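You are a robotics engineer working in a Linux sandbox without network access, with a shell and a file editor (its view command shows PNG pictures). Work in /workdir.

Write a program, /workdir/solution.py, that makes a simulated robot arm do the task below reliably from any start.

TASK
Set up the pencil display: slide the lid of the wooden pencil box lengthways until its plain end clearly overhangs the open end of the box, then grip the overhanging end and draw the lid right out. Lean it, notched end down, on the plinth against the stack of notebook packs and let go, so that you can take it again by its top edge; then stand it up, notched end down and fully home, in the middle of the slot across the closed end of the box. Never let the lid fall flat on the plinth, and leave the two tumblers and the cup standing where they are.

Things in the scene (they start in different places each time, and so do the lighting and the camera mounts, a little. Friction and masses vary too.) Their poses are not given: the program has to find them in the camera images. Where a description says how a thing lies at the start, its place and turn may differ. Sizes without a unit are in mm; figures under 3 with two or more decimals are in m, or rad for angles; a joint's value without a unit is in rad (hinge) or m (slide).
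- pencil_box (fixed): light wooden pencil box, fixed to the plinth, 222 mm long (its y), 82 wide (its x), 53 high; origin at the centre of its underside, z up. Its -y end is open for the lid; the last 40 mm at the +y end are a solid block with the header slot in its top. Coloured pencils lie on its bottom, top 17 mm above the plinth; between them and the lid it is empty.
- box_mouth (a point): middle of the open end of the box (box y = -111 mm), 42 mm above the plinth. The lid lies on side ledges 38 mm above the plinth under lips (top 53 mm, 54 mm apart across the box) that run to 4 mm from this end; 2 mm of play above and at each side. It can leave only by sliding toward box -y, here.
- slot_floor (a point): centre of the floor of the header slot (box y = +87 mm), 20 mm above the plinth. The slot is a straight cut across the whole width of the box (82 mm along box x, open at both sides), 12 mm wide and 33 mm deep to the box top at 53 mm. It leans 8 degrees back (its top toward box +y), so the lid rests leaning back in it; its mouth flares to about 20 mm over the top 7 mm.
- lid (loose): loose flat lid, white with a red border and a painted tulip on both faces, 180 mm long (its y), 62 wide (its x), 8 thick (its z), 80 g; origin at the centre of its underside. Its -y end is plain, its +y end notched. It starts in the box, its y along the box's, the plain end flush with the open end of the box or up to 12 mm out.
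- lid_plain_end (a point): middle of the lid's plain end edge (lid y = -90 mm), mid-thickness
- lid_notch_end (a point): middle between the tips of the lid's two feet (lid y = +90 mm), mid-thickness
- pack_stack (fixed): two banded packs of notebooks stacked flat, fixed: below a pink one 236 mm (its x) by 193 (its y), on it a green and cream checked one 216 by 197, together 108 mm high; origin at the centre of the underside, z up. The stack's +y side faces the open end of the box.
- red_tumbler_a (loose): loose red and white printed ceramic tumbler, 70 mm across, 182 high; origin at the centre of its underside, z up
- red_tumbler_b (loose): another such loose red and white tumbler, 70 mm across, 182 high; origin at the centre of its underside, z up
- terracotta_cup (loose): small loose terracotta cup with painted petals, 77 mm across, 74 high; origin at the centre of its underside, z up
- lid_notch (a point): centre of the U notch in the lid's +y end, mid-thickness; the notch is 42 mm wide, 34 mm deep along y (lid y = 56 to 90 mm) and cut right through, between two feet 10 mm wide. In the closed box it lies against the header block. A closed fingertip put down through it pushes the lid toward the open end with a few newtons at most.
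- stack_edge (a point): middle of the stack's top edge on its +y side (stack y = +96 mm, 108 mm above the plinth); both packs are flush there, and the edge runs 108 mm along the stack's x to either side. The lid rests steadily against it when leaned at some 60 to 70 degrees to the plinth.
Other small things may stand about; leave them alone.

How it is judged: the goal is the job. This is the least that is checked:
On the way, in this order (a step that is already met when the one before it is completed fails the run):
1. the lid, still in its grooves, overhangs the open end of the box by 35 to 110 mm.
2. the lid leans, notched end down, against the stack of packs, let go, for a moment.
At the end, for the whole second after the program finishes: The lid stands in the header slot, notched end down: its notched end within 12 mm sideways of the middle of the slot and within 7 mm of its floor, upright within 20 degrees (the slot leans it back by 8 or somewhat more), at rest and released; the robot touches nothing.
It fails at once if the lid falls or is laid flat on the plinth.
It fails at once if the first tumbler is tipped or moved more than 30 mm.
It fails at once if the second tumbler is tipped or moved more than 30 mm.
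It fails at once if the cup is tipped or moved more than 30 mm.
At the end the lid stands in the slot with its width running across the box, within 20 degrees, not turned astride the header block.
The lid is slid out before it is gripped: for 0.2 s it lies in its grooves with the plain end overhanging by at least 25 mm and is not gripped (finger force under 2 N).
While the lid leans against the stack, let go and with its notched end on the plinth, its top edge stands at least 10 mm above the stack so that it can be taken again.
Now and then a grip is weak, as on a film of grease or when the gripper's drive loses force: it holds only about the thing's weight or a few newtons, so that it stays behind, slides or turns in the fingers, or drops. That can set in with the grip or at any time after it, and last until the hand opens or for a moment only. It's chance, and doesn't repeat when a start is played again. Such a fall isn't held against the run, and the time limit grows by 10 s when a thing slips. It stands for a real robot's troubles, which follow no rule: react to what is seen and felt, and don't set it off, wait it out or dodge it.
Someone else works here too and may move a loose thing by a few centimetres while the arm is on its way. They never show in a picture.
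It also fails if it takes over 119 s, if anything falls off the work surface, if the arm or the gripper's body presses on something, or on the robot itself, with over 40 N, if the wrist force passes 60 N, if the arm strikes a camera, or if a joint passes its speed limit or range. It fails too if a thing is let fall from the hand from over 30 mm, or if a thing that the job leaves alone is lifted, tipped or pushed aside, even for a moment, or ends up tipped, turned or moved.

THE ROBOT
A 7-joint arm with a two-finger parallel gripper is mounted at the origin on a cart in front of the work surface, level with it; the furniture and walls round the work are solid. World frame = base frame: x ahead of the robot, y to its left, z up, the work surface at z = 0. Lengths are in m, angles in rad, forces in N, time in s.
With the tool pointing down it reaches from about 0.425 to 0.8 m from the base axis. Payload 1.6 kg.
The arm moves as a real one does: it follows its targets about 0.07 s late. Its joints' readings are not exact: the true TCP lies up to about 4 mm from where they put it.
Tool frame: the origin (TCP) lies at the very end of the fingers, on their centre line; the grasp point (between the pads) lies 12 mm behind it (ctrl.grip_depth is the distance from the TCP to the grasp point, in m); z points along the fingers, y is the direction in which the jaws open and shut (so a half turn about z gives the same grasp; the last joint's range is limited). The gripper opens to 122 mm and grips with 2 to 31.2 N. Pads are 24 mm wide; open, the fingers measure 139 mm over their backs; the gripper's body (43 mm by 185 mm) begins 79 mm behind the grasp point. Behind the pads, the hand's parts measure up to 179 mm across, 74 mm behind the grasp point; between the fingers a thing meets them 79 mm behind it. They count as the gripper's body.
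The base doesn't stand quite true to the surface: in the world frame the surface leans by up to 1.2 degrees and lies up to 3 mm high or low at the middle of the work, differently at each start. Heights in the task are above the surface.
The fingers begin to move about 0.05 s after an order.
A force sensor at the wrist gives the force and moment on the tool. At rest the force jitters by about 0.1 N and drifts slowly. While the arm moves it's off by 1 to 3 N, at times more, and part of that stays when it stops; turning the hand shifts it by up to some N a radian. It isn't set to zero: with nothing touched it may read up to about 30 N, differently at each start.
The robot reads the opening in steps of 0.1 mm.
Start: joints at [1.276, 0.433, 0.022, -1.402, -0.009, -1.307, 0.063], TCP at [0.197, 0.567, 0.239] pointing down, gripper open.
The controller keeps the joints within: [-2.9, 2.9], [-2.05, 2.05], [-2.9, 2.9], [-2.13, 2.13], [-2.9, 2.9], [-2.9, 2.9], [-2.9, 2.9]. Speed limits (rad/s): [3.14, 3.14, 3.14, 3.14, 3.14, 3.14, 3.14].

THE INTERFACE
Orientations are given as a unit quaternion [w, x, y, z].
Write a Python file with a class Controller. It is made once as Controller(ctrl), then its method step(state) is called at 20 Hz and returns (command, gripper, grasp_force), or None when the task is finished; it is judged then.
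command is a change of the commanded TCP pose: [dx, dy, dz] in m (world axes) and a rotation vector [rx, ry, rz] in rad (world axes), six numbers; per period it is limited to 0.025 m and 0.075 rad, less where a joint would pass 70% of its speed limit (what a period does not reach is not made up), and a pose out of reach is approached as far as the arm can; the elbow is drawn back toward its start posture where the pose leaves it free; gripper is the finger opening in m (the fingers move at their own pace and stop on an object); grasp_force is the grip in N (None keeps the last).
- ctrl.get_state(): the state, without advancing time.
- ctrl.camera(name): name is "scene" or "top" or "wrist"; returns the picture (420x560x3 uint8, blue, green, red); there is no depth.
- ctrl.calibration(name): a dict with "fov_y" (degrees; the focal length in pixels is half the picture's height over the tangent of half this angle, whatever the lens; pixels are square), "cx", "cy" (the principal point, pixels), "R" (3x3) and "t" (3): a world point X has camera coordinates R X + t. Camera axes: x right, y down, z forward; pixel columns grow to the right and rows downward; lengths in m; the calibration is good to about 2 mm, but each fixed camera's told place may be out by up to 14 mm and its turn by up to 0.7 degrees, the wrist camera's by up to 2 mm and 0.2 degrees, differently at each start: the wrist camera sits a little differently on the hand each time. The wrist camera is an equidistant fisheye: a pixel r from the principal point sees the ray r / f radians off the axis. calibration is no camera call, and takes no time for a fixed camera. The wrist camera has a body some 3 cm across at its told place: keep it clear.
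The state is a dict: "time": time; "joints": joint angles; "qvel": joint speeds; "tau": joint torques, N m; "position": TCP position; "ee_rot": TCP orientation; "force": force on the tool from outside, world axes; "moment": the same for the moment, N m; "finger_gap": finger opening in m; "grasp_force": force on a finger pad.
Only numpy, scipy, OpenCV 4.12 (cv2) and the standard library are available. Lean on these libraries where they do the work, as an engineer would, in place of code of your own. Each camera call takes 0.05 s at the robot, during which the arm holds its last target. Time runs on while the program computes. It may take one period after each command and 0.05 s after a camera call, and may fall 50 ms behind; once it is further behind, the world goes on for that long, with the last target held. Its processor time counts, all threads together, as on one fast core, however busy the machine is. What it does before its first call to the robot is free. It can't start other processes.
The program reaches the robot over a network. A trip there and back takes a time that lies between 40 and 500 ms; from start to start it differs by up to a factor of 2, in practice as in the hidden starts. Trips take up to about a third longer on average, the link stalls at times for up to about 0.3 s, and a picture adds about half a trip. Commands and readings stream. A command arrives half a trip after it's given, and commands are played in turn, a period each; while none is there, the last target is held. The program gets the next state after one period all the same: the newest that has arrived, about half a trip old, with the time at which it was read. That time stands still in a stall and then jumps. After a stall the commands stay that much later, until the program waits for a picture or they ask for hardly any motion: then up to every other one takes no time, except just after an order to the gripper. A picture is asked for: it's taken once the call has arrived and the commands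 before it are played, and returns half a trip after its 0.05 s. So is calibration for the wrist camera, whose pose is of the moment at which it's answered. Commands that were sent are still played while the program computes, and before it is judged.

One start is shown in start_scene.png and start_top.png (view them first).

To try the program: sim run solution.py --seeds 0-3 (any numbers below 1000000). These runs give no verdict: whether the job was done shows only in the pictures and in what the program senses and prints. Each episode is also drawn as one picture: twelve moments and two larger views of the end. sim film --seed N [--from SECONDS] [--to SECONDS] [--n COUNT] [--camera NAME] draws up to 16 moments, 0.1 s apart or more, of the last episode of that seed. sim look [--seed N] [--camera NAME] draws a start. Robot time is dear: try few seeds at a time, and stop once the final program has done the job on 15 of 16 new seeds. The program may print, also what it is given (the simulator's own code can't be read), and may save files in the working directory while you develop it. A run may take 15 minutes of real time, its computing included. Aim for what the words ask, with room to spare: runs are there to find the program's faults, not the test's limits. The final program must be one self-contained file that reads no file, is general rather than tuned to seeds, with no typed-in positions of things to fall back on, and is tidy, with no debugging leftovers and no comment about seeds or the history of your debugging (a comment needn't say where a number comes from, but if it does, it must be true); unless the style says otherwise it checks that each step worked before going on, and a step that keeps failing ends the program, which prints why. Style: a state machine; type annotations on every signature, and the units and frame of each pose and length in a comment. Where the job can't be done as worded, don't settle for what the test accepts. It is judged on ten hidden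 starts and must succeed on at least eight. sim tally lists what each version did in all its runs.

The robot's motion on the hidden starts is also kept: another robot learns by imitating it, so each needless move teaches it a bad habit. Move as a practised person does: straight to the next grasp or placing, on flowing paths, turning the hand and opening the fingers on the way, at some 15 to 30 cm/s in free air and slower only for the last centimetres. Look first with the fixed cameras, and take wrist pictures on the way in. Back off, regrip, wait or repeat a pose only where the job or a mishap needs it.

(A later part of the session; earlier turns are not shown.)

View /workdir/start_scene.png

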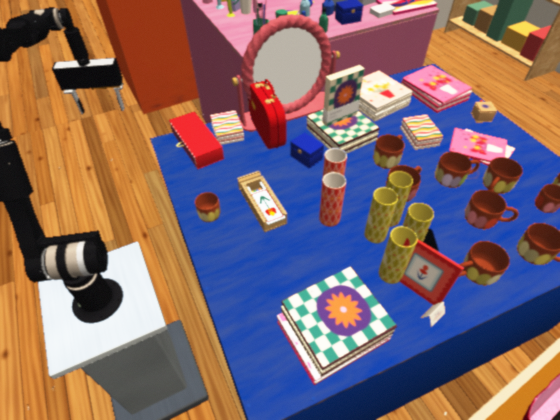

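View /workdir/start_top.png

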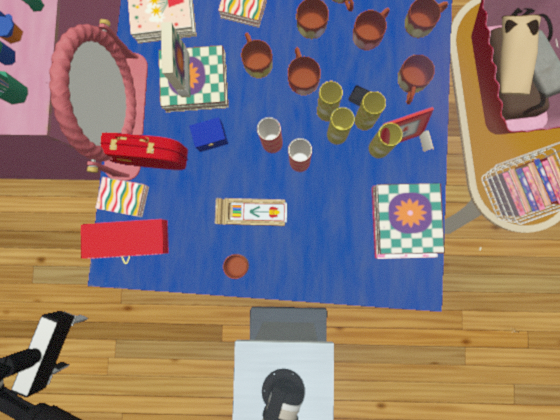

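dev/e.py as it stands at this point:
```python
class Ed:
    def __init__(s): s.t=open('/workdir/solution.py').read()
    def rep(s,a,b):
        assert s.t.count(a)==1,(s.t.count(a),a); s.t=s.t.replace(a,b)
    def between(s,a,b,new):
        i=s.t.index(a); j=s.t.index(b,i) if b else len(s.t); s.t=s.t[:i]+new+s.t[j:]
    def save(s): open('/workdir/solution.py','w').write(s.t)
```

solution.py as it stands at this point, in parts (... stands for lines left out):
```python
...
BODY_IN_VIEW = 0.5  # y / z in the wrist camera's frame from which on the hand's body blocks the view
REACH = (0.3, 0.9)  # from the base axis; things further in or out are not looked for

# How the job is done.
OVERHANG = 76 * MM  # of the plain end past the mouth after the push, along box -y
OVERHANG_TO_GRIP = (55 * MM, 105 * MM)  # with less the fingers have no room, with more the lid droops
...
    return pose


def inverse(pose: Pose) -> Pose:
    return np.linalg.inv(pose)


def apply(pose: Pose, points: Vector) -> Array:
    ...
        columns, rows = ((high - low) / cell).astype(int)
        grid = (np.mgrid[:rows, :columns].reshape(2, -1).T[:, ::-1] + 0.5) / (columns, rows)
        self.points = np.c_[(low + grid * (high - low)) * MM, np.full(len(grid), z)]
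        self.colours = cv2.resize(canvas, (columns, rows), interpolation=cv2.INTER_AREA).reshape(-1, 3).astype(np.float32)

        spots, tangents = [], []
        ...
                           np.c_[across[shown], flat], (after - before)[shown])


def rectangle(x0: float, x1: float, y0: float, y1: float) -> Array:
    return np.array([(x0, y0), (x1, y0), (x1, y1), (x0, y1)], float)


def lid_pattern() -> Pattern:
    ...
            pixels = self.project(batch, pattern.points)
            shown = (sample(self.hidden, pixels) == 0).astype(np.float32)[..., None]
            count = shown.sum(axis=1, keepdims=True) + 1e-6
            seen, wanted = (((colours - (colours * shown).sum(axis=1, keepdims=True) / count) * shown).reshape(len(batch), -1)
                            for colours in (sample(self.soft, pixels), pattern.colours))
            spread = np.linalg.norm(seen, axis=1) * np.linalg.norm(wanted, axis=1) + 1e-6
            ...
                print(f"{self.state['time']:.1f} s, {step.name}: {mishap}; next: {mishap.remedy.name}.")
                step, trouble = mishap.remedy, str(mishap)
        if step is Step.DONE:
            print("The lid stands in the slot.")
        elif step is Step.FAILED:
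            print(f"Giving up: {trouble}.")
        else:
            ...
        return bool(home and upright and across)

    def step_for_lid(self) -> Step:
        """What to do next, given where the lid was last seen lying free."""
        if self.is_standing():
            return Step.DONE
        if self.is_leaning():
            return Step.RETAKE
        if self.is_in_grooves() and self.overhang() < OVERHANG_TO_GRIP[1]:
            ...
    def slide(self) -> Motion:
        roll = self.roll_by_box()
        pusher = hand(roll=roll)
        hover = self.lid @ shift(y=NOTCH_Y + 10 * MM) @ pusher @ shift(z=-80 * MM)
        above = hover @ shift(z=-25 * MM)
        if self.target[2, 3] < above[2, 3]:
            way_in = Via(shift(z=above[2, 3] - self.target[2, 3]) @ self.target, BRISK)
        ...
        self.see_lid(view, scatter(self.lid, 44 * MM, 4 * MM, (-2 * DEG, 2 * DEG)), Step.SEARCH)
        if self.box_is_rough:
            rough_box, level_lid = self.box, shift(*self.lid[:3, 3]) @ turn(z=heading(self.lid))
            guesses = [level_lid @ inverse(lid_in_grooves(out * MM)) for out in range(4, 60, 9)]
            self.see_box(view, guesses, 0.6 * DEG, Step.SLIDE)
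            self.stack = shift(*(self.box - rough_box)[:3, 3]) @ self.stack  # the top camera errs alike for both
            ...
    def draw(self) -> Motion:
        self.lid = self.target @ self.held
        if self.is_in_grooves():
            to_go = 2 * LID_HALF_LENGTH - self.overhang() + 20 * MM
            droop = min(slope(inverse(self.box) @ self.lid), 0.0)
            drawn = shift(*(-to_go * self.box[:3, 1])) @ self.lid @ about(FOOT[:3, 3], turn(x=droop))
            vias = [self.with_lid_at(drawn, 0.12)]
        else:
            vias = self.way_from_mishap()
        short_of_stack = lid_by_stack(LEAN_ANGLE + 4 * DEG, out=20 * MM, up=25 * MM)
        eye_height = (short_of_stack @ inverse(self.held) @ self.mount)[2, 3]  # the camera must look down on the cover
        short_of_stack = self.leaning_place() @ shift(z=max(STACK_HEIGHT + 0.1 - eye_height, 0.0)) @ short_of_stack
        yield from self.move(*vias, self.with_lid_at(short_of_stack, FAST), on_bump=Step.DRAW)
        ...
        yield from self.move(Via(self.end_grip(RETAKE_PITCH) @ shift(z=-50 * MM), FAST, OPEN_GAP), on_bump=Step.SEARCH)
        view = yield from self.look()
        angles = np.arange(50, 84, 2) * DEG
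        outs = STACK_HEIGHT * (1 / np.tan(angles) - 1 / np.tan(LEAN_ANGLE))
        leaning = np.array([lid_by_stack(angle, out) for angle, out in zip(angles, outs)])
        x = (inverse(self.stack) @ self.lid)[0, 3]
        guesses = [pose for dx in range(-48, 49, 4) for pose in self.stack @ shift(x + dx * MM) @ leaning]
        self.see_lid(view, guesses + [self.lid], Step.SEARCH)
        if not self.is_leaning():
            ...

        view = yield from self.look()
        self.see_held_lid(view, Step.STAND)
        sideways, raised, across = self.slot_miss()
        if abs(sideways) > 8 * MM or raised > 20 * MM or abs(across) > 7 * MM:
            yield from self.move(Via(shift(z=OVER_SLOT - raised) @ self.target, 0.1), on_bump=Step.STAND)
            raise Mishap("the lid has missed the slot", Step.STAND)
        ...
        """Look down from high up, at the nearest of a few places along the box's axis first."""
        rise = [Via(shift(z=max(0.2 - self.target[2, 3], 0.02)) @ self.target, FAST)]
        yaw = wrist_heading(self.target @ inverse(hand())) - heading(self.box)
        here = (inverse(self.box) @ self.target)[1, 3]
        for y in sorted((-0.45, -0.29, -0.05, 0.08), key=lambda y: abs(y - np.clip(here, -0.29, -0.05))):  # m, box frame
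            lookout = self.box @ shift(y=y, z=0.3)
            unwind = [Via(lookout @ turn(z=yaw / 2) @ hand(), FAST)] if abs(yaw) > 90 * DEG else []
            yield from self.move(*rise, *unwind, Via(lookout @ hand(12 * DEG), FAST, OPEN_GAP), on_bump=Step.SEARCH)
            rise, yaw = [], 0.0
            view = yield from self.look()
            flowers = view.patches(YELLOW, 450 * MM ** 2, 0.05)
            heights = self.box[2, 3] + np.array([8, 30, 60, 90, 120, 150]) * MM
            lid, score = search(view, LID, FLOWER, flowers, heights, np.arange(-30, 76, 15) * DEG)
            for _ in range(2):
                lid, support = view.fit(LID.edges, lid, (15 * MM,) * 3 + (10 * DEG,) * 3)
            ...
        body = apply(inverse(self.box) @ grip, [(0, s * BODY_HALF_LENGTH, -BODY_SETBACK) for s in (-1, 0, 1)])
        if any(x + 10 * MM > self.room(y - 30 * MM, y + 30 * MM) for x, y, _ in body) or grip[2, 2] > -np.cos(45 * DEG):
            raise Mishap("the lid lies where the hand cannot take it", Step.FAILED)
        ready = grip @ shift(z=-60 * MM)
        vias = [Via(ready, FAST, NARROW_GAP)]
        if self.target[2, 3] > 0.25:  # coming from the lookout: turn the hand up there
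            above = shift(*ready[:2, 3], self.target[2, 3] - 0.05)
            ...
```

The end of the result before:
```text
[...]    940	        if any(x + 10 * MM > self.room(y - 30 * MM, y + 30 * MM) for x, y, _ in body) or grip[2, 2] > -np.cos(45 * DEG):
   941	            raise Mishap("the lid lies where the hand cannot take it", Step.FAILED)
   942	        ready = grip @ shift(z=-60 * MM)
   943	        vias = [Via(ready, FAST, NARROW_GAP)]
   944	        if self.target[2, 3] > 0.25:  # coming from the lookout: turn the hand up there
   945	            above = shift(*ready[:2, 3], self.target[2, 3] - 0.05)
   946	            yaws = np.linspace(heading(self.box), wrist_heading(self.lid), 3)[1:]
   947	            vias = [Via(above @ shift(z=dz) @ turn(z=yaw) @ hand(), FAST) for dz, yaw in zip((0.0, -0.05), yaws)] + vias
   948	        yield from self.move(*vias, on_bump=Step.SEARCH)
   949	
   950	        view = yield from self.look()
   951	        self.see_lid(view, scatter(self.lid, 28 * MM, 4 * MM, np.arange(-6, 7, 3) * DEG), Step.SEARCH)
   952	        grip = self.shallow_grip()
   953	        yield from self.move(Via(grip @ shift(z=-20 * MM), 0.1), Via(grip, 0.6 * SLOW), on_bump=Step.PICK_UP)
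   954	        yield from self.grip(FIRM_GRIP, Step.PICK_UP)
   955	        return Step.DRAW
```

```bash
cd /workdir; cat > dev/ed9.py <<'EOF'
from e import Ed
e=Ed();rep=e.rep
rep("        self.colours = cv2.resize(canvas, (columns, rows), interpolation=cv2.INTER_AREA).reshape(-1, 3).astype(np.float32)",
"        cells = cv2.resize(canvas, (columns, rows), interpolation=cv2.INTER_AREA)\n        self.colours = cells.reshape(-1, 3).astype(np.float32)")
e.between("            seen, wanted = (((colours","            spread =",'''            seen, wanted = (shown * (colours - (colours * shown).sum(axis=1, keepdims=True) / count)
                            for colours in (sample(self.soft, pixels), pattern.colours))
            seen, wanted = seen.reshape(len(batch), -1), wanted.reshape(len(batch), -1)
''')
rep('''        here = (inverse(self.box) @ self.target)[1, 3]
        for y in sorted((-0.45, -0.29, -0.05, 0.08), key=lambda y: abs(y - np.clip(here, -0.29, -0.05))):  # m, box frame
''','''        here = np.clip((inverse(self.box) @ self.target)[1, 3], LOOKOUTS[1], LOOKOUTS[2])  # m, box y
        for y in sorted(LOOKOUTS, key=lambda y: abs(y - here)):
''')
rep("PUSH_Z =","LOOKOUTS = (-0.45, -0.29, -0.05, 0.08)  # box y from which a dropped lid is looked for\nPUSH_Z =")
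rep('''        """What to do next, given where the lid was last seen lying free."""
''','''        """What to do next, given where the lid was last seen lying free."""
        if self.box_is_rough:
            return Step.SLIDE
''')
rep('''            print("The lid stands in the slot.")
''','''            sideways, raised, _ = self.slot_miss() / MM
            lean = np.arccos(-self.box[:3, 2] @ self.lid[:3, 1]) / DEG
            print(f"The lid stands in the slot: {abs(sideways):.1f} mm from its middle, "
                  f"{raised:.1f} mm from its floor, {lean:.1f} degrees from upright.")
''')
rep("def rectangle(x0: float, x1: float, y0: float, y1: float) -> Array:\n",'def rectangle(x0: float, x1: float, y0: float, y1: float) -> Array:\n    """Corners of a rectangle (mm, frame of the pattern)."""\n')
rep("def inverse(pose: Pose) -> Pose:\n",'def inverse(pose: Pose) -> Pose:\n    """The parent frame\'s pose in the thing\'s own frame."""\n')
rep("# How the job is done.","# How the job is done (m, unless said otherwise).")
for name,doc in [("survey","Find the box, the stack and what stands beyond them in the top camera's picture (world poses, m)."),
 ("slide","Look from above the notch, put the closed fingertips into it and push the lid out along box -y."),
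 ("grip_end","Check the overhang on the way in, and grip the plain end across its width."),
 ("draw","Draw the lid out along box -y, and raise its plain end on the way to just short of the stack."),
 ("lean","Look at the lid and the stack, set the lid against the stack's edge and let go."),
 ("retake","Swing the hand up over the top edge, check that the lid leans, and grip that edge from end to end."),
 ("carry","Bring the lid upright over the box to just above the slot (offsets in m, stack and box frames)."),
 ("stand","Look at the lid and the box, lower the lid along the slot, and check that it is home."),
 ("release","Let go, withdraw along the fingers and check that the lid stands."),
 ("pick_up","Grip a dropped lid from above, the camera toward its notch, if there is room for the hand.")]:
    rep(f"    def {name}(self) -> Motion:\n",f'    def {name}(self) -> Motion:\n        """{doc}"""\n')
rep("        hover = self.lid @ shift(y=NOTCH_Y + 10 * MM) @ pusher @ shift(z=-80 * MM)\n","        hover = self.lid @ shift(y=NOTCH_Y + 10 * MM) @ pusher @ shift(z=-80 * MM)  # world pose of the TCP\n")
rep("        to_go = 2 * LID_HALF_LENGTH - self.overhang() + 20 * MM\n","        to_go = 2 * LID_HALF_LENGTH - self.overhang() + 20 * MM  # m, along box -y\n")
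rep("out=20 * MM, up=25 * MM)\n","out=20 * MM, up=25 * MM)  # lid pose, stack frame\n")
rep("        sideways, raised, across = self.slot_miss()\n","        sideways, raised, across = self.slot_miss()  # m\n")
rep("[8, 30, 60, 90, 120, 150]) * MM\n","[8, 30, 60, 90, 120, 150]) * MM  # m, world z of the flower\n")
rep("            lookout = self.box @ shift(y=y, z=0.3)\n","            lookout = self.box @ shift(y=y, z=0.3)  # world pose\n")
rep("        ready = grip @ shift(z=-60 * MM)\n","        ready = grip @ shift(z=-60 * MM)  # world pose of the TCP\n")
rep("lid_in_grooves(out * MM)) for out in range(4, 60, 9)]","lid_in_grooves(out * MM)) for out in range(4, 60, 9)]  # world poses")
rep("        x = (inverse(self.stack) @ self.lid)[0, 3]\n","        x = (inverse(self.stack) @ self.lid)[0, 3]  # m, stack frame\n")
rep("        outs = STACK_HEIGHT * (1 / np.tan(angles) - 1 / np.tan(LEAN_ANGLE))\n","        outs = STACK_HEIGHT * (1 / np.tan(angles) - 1 / np.tan(LEAN_ANGLE))  # m, of the foot along stack y\n")
e.save()
EOF
python3 dev/ed9.py; awk 'length>120{print FILENAME": "FNR": "length}' solution.py; sed -n 277,745p solution.py
```

```bash
cd /workdir; sleep 2; sim run solution.py --seeds 1000-1003
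```

```text
# ---------------------------------------------------------------- seeing

class View:
    """One picture, and where it was taken from."""

    def __init__(self, picture: Array, calibration: dict[str, Any], camera: Pose, fisheye: bool) -> None:
        self.picture = picture
        self.camera = camera  # world pose of the camera
        self.fisheye = fisheye
        self.focal = picture.shape[0] / 2 / np.tan(calibration["fov_y"] * DEG / 2)  # pixels
        self.centre = np.array([calibration["cx"], calibration["cy"]])  # pixels
        self.sharp = picture.astype(np.float32)
        self.soft = cv2.GaussianBlur(self.sharp, (0, 0), 1.5 if fisheye else 0.6)
        self.hidden = np.pad(np.zeros(np.subtract(picture.shape[:2], 6), np.uint8), 3, constant_values=255)
        if fisheye:
            body_edge = self.project(camera, [(x, BODY_IN_VIEW, 1.0) for x in np.linspace(-2, 2, 21)])
            below = [(body_edge[-1, 0], picture.shape[0]), (body_edge[0, 0], picture.shape[0])]
            cv2.fillPoly(self.hidden, [np.vstack([body_edge, below]).astype(np.int32)], 255)

    def hide(self, pose: Pose, points: Array) -> None:
        """Mark what lies behind some points (m, in the frame of `pose`) as not to be seen."""
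        hull = cv2.convexHull(self.project(pose, points).astype(np.int32))
        cv2.fillPoly(self.hidden, [hull], 255)
        cv2.polylines(self.hidden, [hull], True, 255, thickness=7)

    def project(self, pose: Pose, points: Array) -> Array:
        """Pixels of points (m) given in the frame of `pose`."""
        seen = apply(inverse(self.camera) @ pose, points)
        if self.fisheye:
            off_axis = np.hypot(seen[..., 0], seen[..., 1]) + 1e-12
            scale = np.arctan2(off_axis, seen[..., 2]) / off_axis
        else:
            scale = 1 / seen[..., 2]
        return self.centre + self.focal * scale[..., None] * seen[..., :2]

    def point_at(self, pixel: Array, height: float) -> Array:
        """World point (m) seen at a pixel, given its world z (m)."""
        ray = (pixel - self.centre) / self.focal
        if self.fisheye:
            angle = np.linalg.norm(ray)
            ray = np.r_[ray * np.sinc(angle / np.pi), np.cos(angle)]
        else:
            ray = np.r_[ray, 1.0]
        ray = self.camera[:3, :3] @ ray
        return self.camera[:3, 3] + ray * (height - self.camera[2, 3]) / ray[2]

    def patches(self, hues: tuple[int, int], area: float, height: float) -> list[Array]:
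        """Centres (pixels) of the patches of a hue, within reach, of roughly `area` (m^2) at world z `height` (m)."""
        hsv = cv2.cvtColor(self.picture, cv2.COLOR_BGR2HSV)
        found: list[Array] = []
        for saturation in (170, 120, 70):  # glare washes colours out
            mask = cv2.inRange(hsv, (hues[0], saturation, 110), (hues[1], 255, 255))
            _, _, stats, centres = cv2.connectedComponentsWithStats(mask)
            for size, centre in zip(stats[1:, cv2.CC_STAT_AREA], centres[1:]):
                if size < 6 or any(np.linalg.norm(centre - other) < 3 for other in found):
                    continue
                point = self.point_at(centre, height)
                metres_per_pixel = np.linalg.norm(point - self.camera[:3, 3]) / self.focal
                if 0.25 < size * metres_per_pixel ** 2 / area < 2.5 and REACH[0] < np.hypot(*point[:2]) < REACH[1]:
                    found.append(centre)
        return found

    def best_match(self, pattern: Pattern, guesses: Iterable[Pose]) -> tuple[Pose, float]:
        """The world pose among the guesses at which the picture is most like the pattern, and that correlation."""
        poses = np.array(list(guesses))
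        if len(poses) == 0:
            return np.eye(4), 0.0
        scores = []
        for batch in np.array_split(poses, len(poses) // 200 + 1):
            pixels = self.project(batch, pattern.points)
            shown = (sample(self.hidden, pixels) == 0).astype(np.float32)[..., None]
            count = shown.sum(axis=1, keepdims=True) + 1e-6
            seen, wanted = (shown * (colours - (colours * shown).sum(axis=1, keepdims=True) / count)
                            for colours in (sample(self.soft, pixels), pattern.colours))
            seen, wanted = seen.reshape(len(batch), -1), wanted.reshape(len(batch), -1)
            spread = np.linalg.norm(seen, axis=1) * np.linalg.norm(wanted, axis=1) + 1e-6
            scores.append((seen * wanted).sum(axis=1) / spread * (count.ravel() > 0.2 * len(pattern.points)))
        score = np.concatenate(scores)
        return poses[score.argmax()], float(score.max())

    def find_edges(self, edges: Edges, pose: Pose, reach: float) -> tuple[Array, Array, Array]:
        """Search up to `reach` pixels across each edge; returns the pixels, their normals and which were found."""
        pixels = self.project(pose, edges.points)
        tangent = self.project(pose, edges.points + MM * edges.along) - pixels
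        normal = tangent[:, ::-1] * (1, -1) / np.linalg.norm(tangent, axis=1, keepdims=True)
        crossing = self.project(pose, edges.points + MM * edges.across) - pixels
        normal *= np.sign((normal * crossing).sum(axis=1, keepdims=True))

        offsets = np.arange(-reach - 1, reach + 1.1, 0.5)  # pixels
        colours = sample(self.sharp, pixels[:, None] + offsets[:, None] * normal[:, None])
        profile = np.einsum("ikc,ic->ik", colours, edges.contrast) / (edges.contrast ** 2).sum(axis=1)[:, None]
        rise, offsets = profile[:, 2:] - profile[:, :-2], offsets[1:-1]
        peak = 1 + (rise * (1 - 0.3 * np.abs(offsets) / reach))[:, 1:-1].argmax(axis=1)
        left, top, right = (rise[np.arange(len(peak)), peak + k] for k in (-1, 0, 1))
        offset = offsets[peak] + np.clip(0.25 * (right - left) / np.maximum(2 * top - left - right, 1e-6), -0.5, 0.5)
        return pixels + offset[:, None] * normal, normal, top > 0.1

    def fit(self, edges: Edges, guess: Pose, slack: Vector, reach: float = 5.0) -> tuple[Pose, float]:
        """Refine a world pose until its edges lie on the picture's; also returns the share of them that do.

        `slack` is how far the guess may be out along (m) and about (rad) its own axes; `reach` is in pixels.
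        """
        shown = sample(self.hidden, self.project(guess, edges.points)[None])[0] == 0
        if shown.sum() < 30:
            return guess, 0.0
        edges = Edges(edges.points[shown], edges.along[shown], edges.across[shown], edges.contrast[shown])

        def posed(change: Array) -> Pose:
            return guess @ shift(*(change * slack)[:3]) @ turn(*(change * slack)[3:])

        def misses(change: Array) -> Array:
            return ((self.project(posed(change), edges.points) - pixels) * normals).sum(axis=1)[found]

        def residuals(change: Array) -> Array:
            miss = misses(change)
            return np.r_[miss / np.sqrt(1 + (2 * miss / radius) ** 2), change]

        estimate = np.zeros(6)
        for radius in (reach, reach, 3.0, 2.0, 1.5):
            pixels, normals, found = self.find_edges(edges, posed(estimate), radius)
            estimate = least_squares(residuals, estimate, method="lm", max_nfev=60, ftol=1e-4).x
        return posed(estimate), float((np.abs(misses(estimate)) < 1.0).sum() / len(found))


def sample(picture: Array, pixels: Array) -> Array:
    """A picture's values at a 2-D array of pixel positions."""
    return cv2.remap(picture, pixels.astype(np.float32), None, cv2.INTER_LINEAR, borderMode=cv2.BORDER_REPLICATE)


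def scatter(pose: Pose, span: float, step: float, turns: Vector = (0.0,)) -> Array:
    """Poses up to `span` (m) from a pose along its own x and y, `step` (m) apart, at each turn (rad) about its z."""
    offsets = np.arange(-span, span + step / 2, step)
    shifts = np.array([shift(x, y) for x, y in product(offsets, offsets)])
    return np.concatenate([pose @ shifts @ turn(z=angle) for angle in turns])


def search(view: View, pattern: Pattern, mark: Vector, pixels: list[Array],
           heights: Vector, slopes: Vector = (0.0,)) -> tuple[Pose, float]:
    """Find a pattern at any heading, its `mark` (m, own frame) seen at one of the pixels; returns pose and score.

    `heights` are the mark's possible world z (m) and `slopes` the pattern's possible tilts about its x (rad).
    """
    attitudes = np.array([turn(z=yaw) @ turn(x=-tilt) @ inverse(shift(*mark))
                          for yaw, tilt in product(np.arange(0, 360, 7.5) * DEG, slopes)])
    places = [shift(*view.point_at(pixel, height)) for pixel, height in product(pixels, heights)]
    pose, score = view.best_match(pattern, (pose for place in places for pose in place @ attitudes))
    if score > 0:
        pose, score = view.best_match(pattern, scatter(pose, 4 * MM, 2 * MM, np.arange(-4, 5) * DEG))
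    return pose, score


# ---------------------------------------------------------------- paths

@dataclass(frozen=True)
class Via:
    """One leg of a path."""
    pose: Pose  # world pose of the TCP at its end
    speed: float  # m/s
    gap: float | None = None  # finger opening (m) to order as it begins


def plan(start: Pose, vias: Sequence[Via], pivot: Pose) -> list[tuple[Pose, float | None]]:
    """World poses of the TCP, one per period, with the orders for the fingers; corners and ends are rounded.

    `pivot` (tool frame) is the point that runs straight along each leg while the hand turns.
    """
    poses = np.array([start] + [via.pose for via in vias])
    keys = poses @ pivot
    travel = np.linalg.norm(np.diff(apply(poses, [(0, 0, 0), pivot[:3, 3], WRIST]), axis=0), axis=2)
    lengths = (travel * (1.0, 1.0, 0.8)).max(axis=1)  # the wrist may go a little faster than the hand
    angles = np.array([np.linalg.norm(difference(a, b)[3:]) for a, b in zip(poses, poses[1:])])
    speeds = np.array([via.speed for via in vias])
    knots = np.r_[0.0, np.cumsum(np.maximum(lengths / speeds, angles / MAX_TURN_RATE) + 1e-3)]  # s

    # The faster the move, the longer the smoothing, so that the arm does not ring when it stops.
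    window = np.hanning(2 * int(np.clip(speeds.max() / 0.025, 5, 10)) + 1)[1:-1]
    half = len(window) // 2
    ticks = np.arange(1 - half, np.ceil(knots[-1] / PERIOD) + half + 1)
    times = np.clip((ticks[:, None] + np.arange(-half, half + 1)) * PERIOD, 0.0, knots[-1])
    attitude = Slerp(knots, Rotation.from_matrix(keys[:, :3, :3]))
    path = []
    for row in times:
        pose = shift(*(np.average(np.interp(row, knots, keys[:, k, 3]), weights=window) for k in range(3)))
        pose[:3, :3] = attitude(row).mean(window).as_matrix()
        leg = min(np.searchsorted(knots, row[half], side="right"), len(vias)) - 1
        path.append((pose @ inverse(pivot), vias[leg].gap))
    return path


# ---------------------------------------------------------------- the job

class Step(Enum):
    SURVEY = auto()  # find the box and the stack with the top camera
    SLIDE = auto()  # push the lid out with a fingertip in its notch
    GRIP_END = auto()  # grip the overhanging end
    DRAW = auto()  # draw the lid out and bring it to the stack
    LEAN = auto()  # lean it there and let go
    RETAKE = auto()  # take it by its top edge
    CARRY = auto()  # bring it over the slot
    STAND = auto()  # put it in
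    RELEASE = auto()  # let go, withdraw and check
    SEARCH = auto()  # after a mishap: find where the lid has got to
    PICK_UP = auto()  # after a mishap: grip it where it lies
    DONE = auto()
    FAILED = auto()


Motion = Generator[Array, None, Any]  # yields one command per period


class Mishap(Exception):
    """A step did not work; `remedy` is the step to go on with."""

    def __init__(self, reason: str, remedy: Step) -> None:
        super().__init__(reason)
        self.remedy = remedy


class Controller:
    """State machine: each Step has a handler that yields commands and returns the next Step."""

    def __init__(self, ctrl: Any) -> None:
        self.ctrl = ctrl
        self.state: dict[str, Any] = ctrl.get_state()
        self.target = shift(*HOME) @ turn(z=heading(self.tcp()) - 90 * DEG) @ hand()  # commanded world pose of the TCP
        self.gap: float = self.state["finger_gap"]  # commanded opening (m)
        self.force = FIRM_GRIP  # commanded grip (N)
        self.lens: dict[str, Any] = {}  # calibration of the wrist camera
        self.mount = np.eye(4)  # pose of the wrist camera in the tool frame
        self.box, self.lid, self.stack = np.eye(4), np.eye(4), np.eye(4)  # world poses, as last seen
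        self.box_is_rough = True  # as long as only the top camera has seen it
        self.clutter = np.zeros((0, 2))  # m, box x and y: ground beyond the box that other things take up
        self.held: Pose | None = None  # pose of the lid in the tool frame while it is gripped
        self.commands = self.run()

    def step(self, state: dict[str, Any]) -> tuple[Array, float, float] | None:
        self.state = state
        command = next(self.commands, None)
        return None if command is None else (command, self.gap, self.force)

    def run(self) -> Motion:
        handlers: dict[Step, Callable[[], Motion]] = {
            Step.SURVEY: self.survey, Step.SLIDE: self.slide, Step.GRIP_END: self.grip_end, Step.DRAW: self.draw,
            Step.LEAN: self.lean, Step.RETAKE: self.retake, Step.CARRY: self.carry, Step.STAND: self.stand,
            Step.RELEASE: self.release, Step.SEARCH: self.search_lid, Step.PICK_UP: self.pick_up}
        tries: Counter[Step] = Counter()
        step, trouble = Step.SURVEY, ""
        while step in handlers and tries[step] < MAX_TRIES:
            tries[step] += 1
            try:
                step = yield from handlers[step]()
            except Mishap as mishap:
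                print(f"{self.state['time']:.1f} s, {step.name}: {mishap}; next: {mishap.remedy.name}.")
                step, trouble = mishap.remedy, str(mishap)
        if step is Step.DONE:
            sideways, raised, _ = self.slot_miss() / MM
            lean = np.arccos(-self.box[:3, 2] @ self.lid[:3, 1]) / DEG
            print(f"The lid stands in the slot: {abs(sideways):.1f} mm from its middle, "
                  f"{raised:.1f} mm from its floor, {lean:.1f} degrees from upright.")
        elif step is Step.FAILED:
            print(f"Giving up: {trouble}.")
        else:
            print(f"Giving up after {MAX_TRIES} tries of {step.name}: {trouble}.")

    # ------------------------------------------------------------ moving and feeling

    def tcp(self) -> Pose:
        """World pose of the TCP as last read."""
        pose = shift(*self.state["position"])
        pose[:3, :3] = Rotation.from_quat(np.roll(self.state["ee_rot"], -1)).as_matrix()
        return pose

    def wait(self, seconds: float) -> Motion:
        for _ in range(round(seconds / PERIOD)):
            yield np.zeros(6)

    def command(self, pose: Pose) -> Motion:
        """Command the TCP to a nearby world pose in one period."""
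        change = difference(self.target, pose)
        self.target = pose
        yield change

    def move(self, *vias: Via, on_bump: Step) -> Motion:
        """Follow a path. Raises a Mishap after braking if the lid is lost, and after backing off if the hand bumps."""
        path = plan(self.target, vias, np.eye(4) if self.held is None else self.held @ FOOT)
        at_rest = np.array(self.state["force"])
        for i, (pose, gap) in enumerate(path):
            self.gap = self.gap if gap is None else gap
            yield from self.command(pose)
            if np.linalg.norm(self.state["force"] - at_rest) > BUMP_FORCE:
                for earlier, _ in path[:i][:-20:-1]:
                    yield from self.command(earlier)
                raise Mishap("the hand met something", on_bump)
            if self.has_lost_lid():
                stride = difference(pose, path[min(i + 1, len(path) - 1)][0])
                for share in (0.8, 0.6, 0.4, 0.2):
                    pace = share * stride
                    yield from self.command(shift(*pace[:3]) @ about(self.target[:3, 3], turn(*pace[3:])) @ self.target)
                self.check_hold()

    def with_lid_at(self, lid: Pose, speed: float) -> Via:
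        """The leg that brings the held lid to a world pose at `speed` (m/s)."""
        return Via(lid @ inverse(self.held), speed)

    def has_lost_lid(self) -> bool:
        return self.held is not None and self.state["finger_gap"] < LID_WIDTH - 10 * MM

    def check_hold(self) -> None:
        if self.has_lost_lid():
            self.held = None
            raise Mishap("the lid has slipped out of the fingers", Step.SEARCH)

    def end_grip(self, pitch: float, roll: float = 0.0) -> Pose:
        """World pose of the TCP that grips the plain end across its width; pitch and roll (rad) in the lid frame."""
        grasp_point = shift(y=END_INSET - LID_HALF_LENGTH, z=LID_THICKNESS / 2)
        depth = self.ctrl.grip_depth + LID_WIDTH / 2 * np.sin(roll)  # rolled, one pad rides higher on the lid's side
        return self.lid @ grasp_point @ hand(pitch, roll) @ shift(z=depth)

    def shallow_grip(self) -> Pose:
        """World pose of the TCP that grips the lid across its width with nothing reaching below its underside."""
        tilt = slope(self.lid)
        pitch = np.clip(PICK_UP_PITCH, tilt - 35 * DEG, tilt + 35 * DEG)
        tips = shift(y=PICK_UP_INSET - LID_HALF_LENGTH, z=1 * MM + PAD_HALF_WIDTH * abs(np.sin(pitch)))
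        return self.lid @ tips @ hand(pitch)

    def grip(self, force: float, retry: Step) -> Motion:
        """Close the fingers with `force` (N), and check by opening and force that they hold the lid."""
        opening, self.gap, self.force = self.gap, 0.0, force
        deadline = self.state["time"] + 2.5  # s
        while self.state["grasp_force"] < 0.6 * force and self.state["time"] < deadline:
            if self.state["finger_gap"] < LID_WIDTH + 5 * MM:
                deadline = min(deadline, self.state["time"] + 0.4)
            yield from self.wait(PERIOD)
        if abs(self.state["finger_gap"] - LID_WIDTH) > 5 * MM or self.state["grasp_force"] < 0.6 * force:
            felt = f"{self.state['grasp_force']:.0f} N at {self.state['finger_gap'] / MM:.0f} mm"
            yield from self.let_go(opening)
            raise Mishap(f"no proper grip ({felt})", retry)
        self.held = inverse(self.target) @ self.lid
        self.held[1, 3] = 0.0  # the jaws centre it

    def let_go(self, gap: float = OPEN_GAP) -> Motion:
        """Open the fingers to `gap` (m)."""
        self.gap, self.held = gap, None
        yield from self.wait(0.2)

    def room(self, y_from: float, y_to: float) -> float:
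        """Box x (m) up to which the ground is free of other things, within a range of box y (m)."""
        x, y = self.clutter.T
        return float(x[(y_from < y) & (y < y_to)].min(initial=1.0))

    def roll_to_clear(self, stretch: tuple[float, float], margin: float, pitch: float = 0.0) -> float:
        """Least roll (rad) that keeps the hand's body `margin` (m) off them, along a stretch of box y (m)."""
        rolls = np.arange(0, 23) * DEG
        height = BODY_SETBACK * np.cos(pitch) - BODY_HALF_DEPTH * np.sin(pitch)
        too_wide = BODY_HALF_LENGTH * np.cos(rolls) - height * np.sin(rolls) > self.room(*stretch) - margin
        return rolls[min(too_wide.sum(), len(rolls) - 1)]

    def roll_by_box(self) -> float:
        """Roll (rad) for working over the box; where it comes cheap, it allows for a tumbler being moved closer."""
        return max(self.roll_to_clear(BY_BOX, 15 * MM), min(self.roll_to_clear(BY_BOX, 50 * MM), 14 * DEG))

    def leaning_place(self) -> Pose:
        """World pose of the stack, moved along its edge as far as the box's axis if the way to it is narrow."""
        axis_x = (inverse(self.stack) @ self.box @ shift(y=BY_MOUTH[0]))[0, 3]
        return self.stack @ shift(x=np.clip(axis_x, -50 * MM, 0.0)) if self.room(*BY_MOUTH) < 0.16 else self.stack

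    # ------------------------------------------------------------ looking

    def look(self, tolerance: float = 7 * MM) -> Generator[Array, None, View]:
        """Take a wrist picture, and a second one if the arm had not yet settled to within `tolerance` (m)."""
        for pause in (0.2, 0.5):  # s
            yield from self.wait(pause)
            picture = self.ctrl.camera("wrist")
            self.state = self.ctrl.get_state()
            self.check_hold()
            lag = np.linalg.norm(difference(self.target, self.tcp())[:3])
            if lag < tolerance:
                break
        if lag > 7 * MM:
            self.target = self.tcp()  # what the arm has not reached is not made up later
        return View(picture, self.lens, self.tcp() @ self.mount, fisheye=True)

    def see_lid(self, view: View, guesses: Iterable[Pose], remedy: Step) -> None:
        """Update the lid's world pose, starting from the best of some guesses."""
        rough, _ = view.best_match(LID, guesses)
        lid, support = view.fit(LID.edges, rough, (8 * MM,) * 3 + (5 * DEG, 3 * DEG, 3 * DEG))
        if support < 0.55:
            raise Mishap("the lid is not where it was expected", remedy)
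        self.lid = lid

    def see_held_lid(self, view: View, remedy: Step) -> float:
        """Update where the lid sits in the fingers; returns how far (m) its foot has strayed there."""
        tcp, grasp_point = self.tcp(), (0.0, 0.0, -self.ctrl.grip_depth)
        expected = tcp @ self.held
        swings = np.array([tcp @ about(grasp_point, turn(y=a)) @ self.held for a in np.arange(-66, 41, 2) * DEG])
        slips = [shift(y=y * MM, z=z * MM) for y, z in product(range(-36, 37, 6), (-6, 0, 6))]
        self.see_lid(view, (pose for slip in slips for pose in swings @ slip), remedy)
        self.held = inverse(tcp) @ self.lid
        view.hide(self.lid, LID_BODY)
        for side in (-1, 1):
            view.hide(tcp @ shift(y=side * LID_WIDTH / 2), FINGER * (1, side, 1))
        return float(np.linalg.norm(difference(expected @ FOOT, self.lid @ FOOT)[:3]))

    def see_box(self, view: View, guesses: Iterable[Pose], angle_slack: float, remedy: Step) -> None:
        """Update the box's world pose, trying each of some guesses whose attitude is good to `angle_slack` (rad)."""
        slack = (4 * MM, 4 * MM, 2 * MM) + (angle_slack,) * 3
        fits = [view.fit(box_outline(apply(inverse(guess), view.camera[:3, 3])), guess, slack, reach=8.0)
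                for guess in guesses]
        box, support = max(fits, key=lambda fit: fit[1])
        if support < 0.45:
            raise Mishap("the box is not where it was expected", remedy)
        self.box = box

    def see_stack(self, view: View, remedy: Step) -> None:
        """Update the stack's world pose."""
        nearby = [scatter(self.stack @ shift(z=z * MM), 24 * MM, 4 * MM) for z in range(-16, 17, 4)]
        rough, _ = view.best_match(COVER, np.concatenate(nearby))
        stack, support = view.fit(COVER.edges, rough, (8 * MM,) * 3 + (0.7 * DEG, 0.7 * DEG, 2 * DEG))
        if support < 0.3:
            raise Mishap("the stack is not where it was expected", remedy)
        self.stack = stack

    def overhang(self) -> float:
        """How far (m) the lid's plain end lies past the mouth, along box -y."""
        return -BOX_HALF_LENGTH - apply(inverse(self.box) @ self.lid, (0, -LID_HALF_LENGTH, 0))[1]

    def is_in_grooves(self) -> bool:
        lid = inverse(self.box) @ self.lid
        x, y, z = (lid @ FOOT)[:3, 3]  # m, box frame
        between_walls = abs(x) < 10 * MM and -BOX_HALF_LENGTH - 5 * MM < y < HEADER_Y + 5 * MM
        return between_walls and abs(z - LEDGE_Z) < 9 * MM and abs(heading(lid)) < 15 * DEG

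    def is_leaning(self) -> bool:
        lid = inverse(self.stack) @ self.lid
        _, y, z = (lid @ FOOT)[:3, 3]  # m, stack frame
        return 48 * DEG < slope(lid) < 86 * DEG and abs(heading(lid)) < 25 * DEG and y < 0.11 and abs(z) < 15 * MM

    def slot_miss(self) -> Array:
        """How far (m) the lid's notched end is from fully home: sideways, up the slot and across it."""
        notched_end = (0, LID_HALF_LENGTH, LID_THICKNESS / 2)
        return (apply(inverse(self.box @ lid_in_slot()) @ self.lid, notched_end) - notched_end) * (1, -1, 1)

    def is_standing(self) -> bool:
        lid = inverse(self.box) @ self.lid
        home = np.all(np.abs(self.slot_miss()) < (12 * MM, 7 * MM, 8 * MM))
        upright, across = -lid[2, 1] > np.cos(20 * DEG), abs(lid[0, 0]) > np.cos(15 * DEG)
        return bool(home and upright and across)

    def step_for_lid(self) -> Step:
        """What to do next, given where the lid was last seen lying free."""
        if self.box_is_rough:
            return Step.SLIDE
        if self.is_standing():
            return Step.DONE
        if self.is_leaning():
            return Step.RETAKE
        if self.is_in_grooves() and self.overhang() < OVERHANG_TO_GRIP[1]:
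            return Step.SLIDE if self.overhang() < OVERHANG_TO_GRIP[0] else Step.GRIP_END
        return Step.PICK_UP

    # ------------------------------------------------------------ the steps

    def survey(self) -> Motion:
        """Find the box, the stack and what stands beyond them in the top camera's picture (world poses, m)."""
        yield from self.wait(PERIOD)
        self.lens = self.ctrl.calibration("wrist")
        self.state = self.ctrl.get_state()
        self.mount = inverse(self.tcp()) @ camera_pose(self.lens)
        calibration = self.ctrl.calibration("top")
```

```text
seed 1000: ran (29.72 s, 0.92 s of it while the program computed)
  peaks (forces smoothed over 0.04 s; joint_speed as a share of its limit): {'wrist_N': 5.7, 'joint_speed': 0.49}
  printed:
    The lid stands in the slot: 0.4 mm from its middle, 0.5 mm from its floor, 17.3 degrees from upright.
seed 1001: ran (30.07 s, 0.84 s of it while the program computed)
  peaks (forces smoothed over 0.04 s; joint_speed as a share of its limit): {'wrist_N': 9.21, 'joint_speed': 0.41}
  printed:
    The lid stands in the slot: 0.6 mm from its middle, 2.1 mm from its floor, 16.9 degrees from upright.
seed 1002: ran (30.13 s, 0.91 s of it while the program computed)
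  peaks (forces smoothed over 0.04 s; joint_speed as a share of its limit): {'wrist_N': 11.95, 'joint_speed': 0.48}
  printed:
    The lid stands in the slot: 0.7 mm from its middle, 0.4 mm from its floor, 17.3 degrees from upright.
seed 1003: ran (29.73 s, 0.92 s of it while the program computed)
  peaks (forces smoothed over 0.04 s; joint_speed as a share of its limit): {'wrist_N': 7.19, 'joint_speed': 0.38}
  printed:
    The lid stands in the slot: 0.1 mm from its middle, 1.9 mm from its floor, 17.1 degrees from upright.
seed 1000 drawn, picture: /workdir/pics/film_19_1000.png
seed 1001 drawn, picture: /workdir/pics/film_19_1001.png
seed 1002 drawn, picture: /workdir/pics/film_19_1002.png
seed 1003 drawn, picture: /workdir/pics/film_19_1003.png
4 run
```

View /workdir/pics/film_19_1002.png

```bash
cd /workdir; python3 - <<'EOF'
import glob,pickle,numpy as np
for f in sorted(glob.glob('data/run_*')):
    log,rec=pickle.load(open(f,'rb'))
    w=[(round(l[0]['time'],2),l[4],round(l[0]['grasp_force'],1),round(l[0]['finger_gap']*1000,1)) for l in log if l[4] in('draw','lean','carry','stand') and l[0]['grasp_force']<15]
    print(f,len(w),w[:8])
EOF
```

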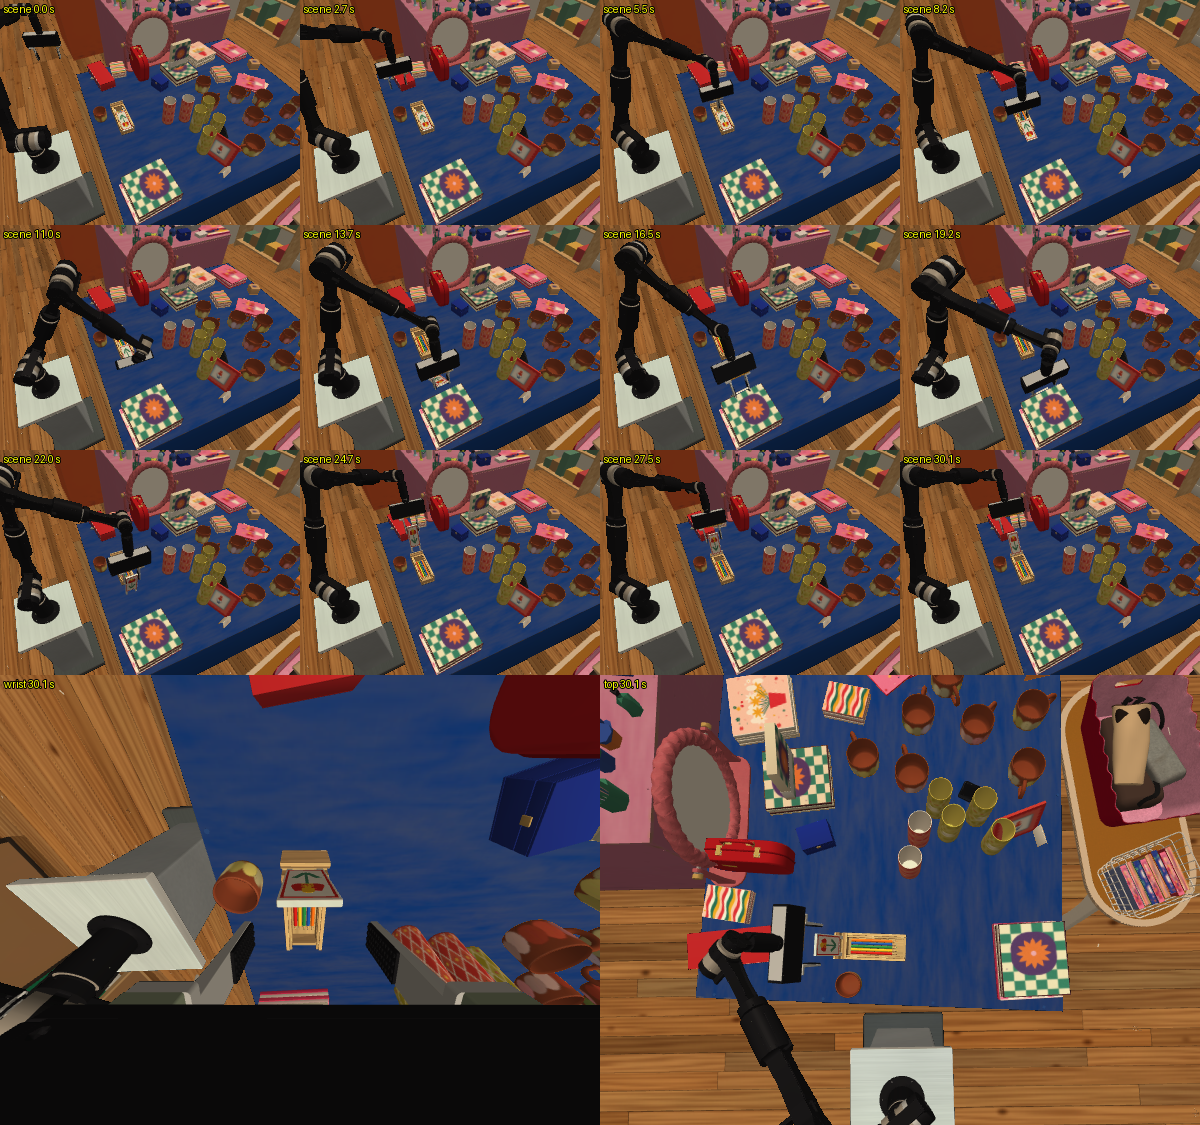

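```text
data/run_92185688.pkl 88 [(7.92, 'draw', 0.3, 0.5), (7.97, 'draw', 0.3, 0.5), (8.01, 'draw', 0.3, 0.5), (8.07, 'draw', 0.3, 0.5), (8.12, 'draw', 0.3, 0.5), (8.18, 'draw', 0.3, 0.5), (8.22, 'draw', 0.1, 0.5), (8.27, 'draw', 0.2, 0.5)]
data/run_92188429.pkl 0 []
data/run_92189557.pkl 0 []
data/run_92189621.pkl 0 []
data/run_92189644.pkl 0 []
data/run_92189668.pkl 1 [(13.03, 'draw', 6.9, 62.0)]
data/run_92190858.pkl 12 [(12.92, 'draw', 0.0, 65.7), (12.97, 'draw', 0.0, 68.5), (13.02, 'draw', 0.0, 69.5), (13.07, 'draw', 0.0, 69.8), (13.11, 'draw', 0.0, 69.9), (13.17, 'draw', 0.0, 70.0), (13.22, 'draw', 0.0, 64.6), (13.27, 'draw', 0.0, 57.9)]
data/run_92191334.pkl 12 [(22.6, 'carry', 0.0, 64.0), (22.65, 'carry', 0.0, 68.0), (22.7, 'carry', 0.0, 69.2), (22.74, 'carry', 0.0, 69.8), (22.79, 'carry', 0.0, 69.9), (22.85, 'carry', 0.0, 70.0), (22.9, 'carry', 0.0, 67.7), (22.95, 'carry', 0.0, 60.7)]
data/run_92192350.pkl 309 [(12.07, 'draw', 1.9, 62.1), (12.12, 'draw', 2.0, 62.2), (12.17, 'draw', 2.0, 62.2), (12.22, 'draw', 2.0, 62.2), (12.27, 'draw', 2.0, 62.2), (12.31, 'draw', 2.0, 62.2), (12.37, 'draw', 2.0, 62.2), (12.41, 'draw', 2.0, 62.2)]
data/run_92195176.pkl 20 [(12.88, 'draw', 0.0, 66.4), (12.93, 'draw', 0.0, 68.7), (12.97, 'draw', 0.0, 69.5), (13.02, 'draw', 0.0, 69.8), (13.07, 'draw', 0.0, 69.9), (13.12, 'draw', 0.0, 70.0), (13.16, 'draw', 0.0, 70.0), (13.22, 'draw', 0.0, 70.0)]
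data/run_92196396.pkl 0 []
data/run_92196407.pkl 0 []
data/run_92196427.pkl 0 []
data/run_92196429.pkl 0 []
```

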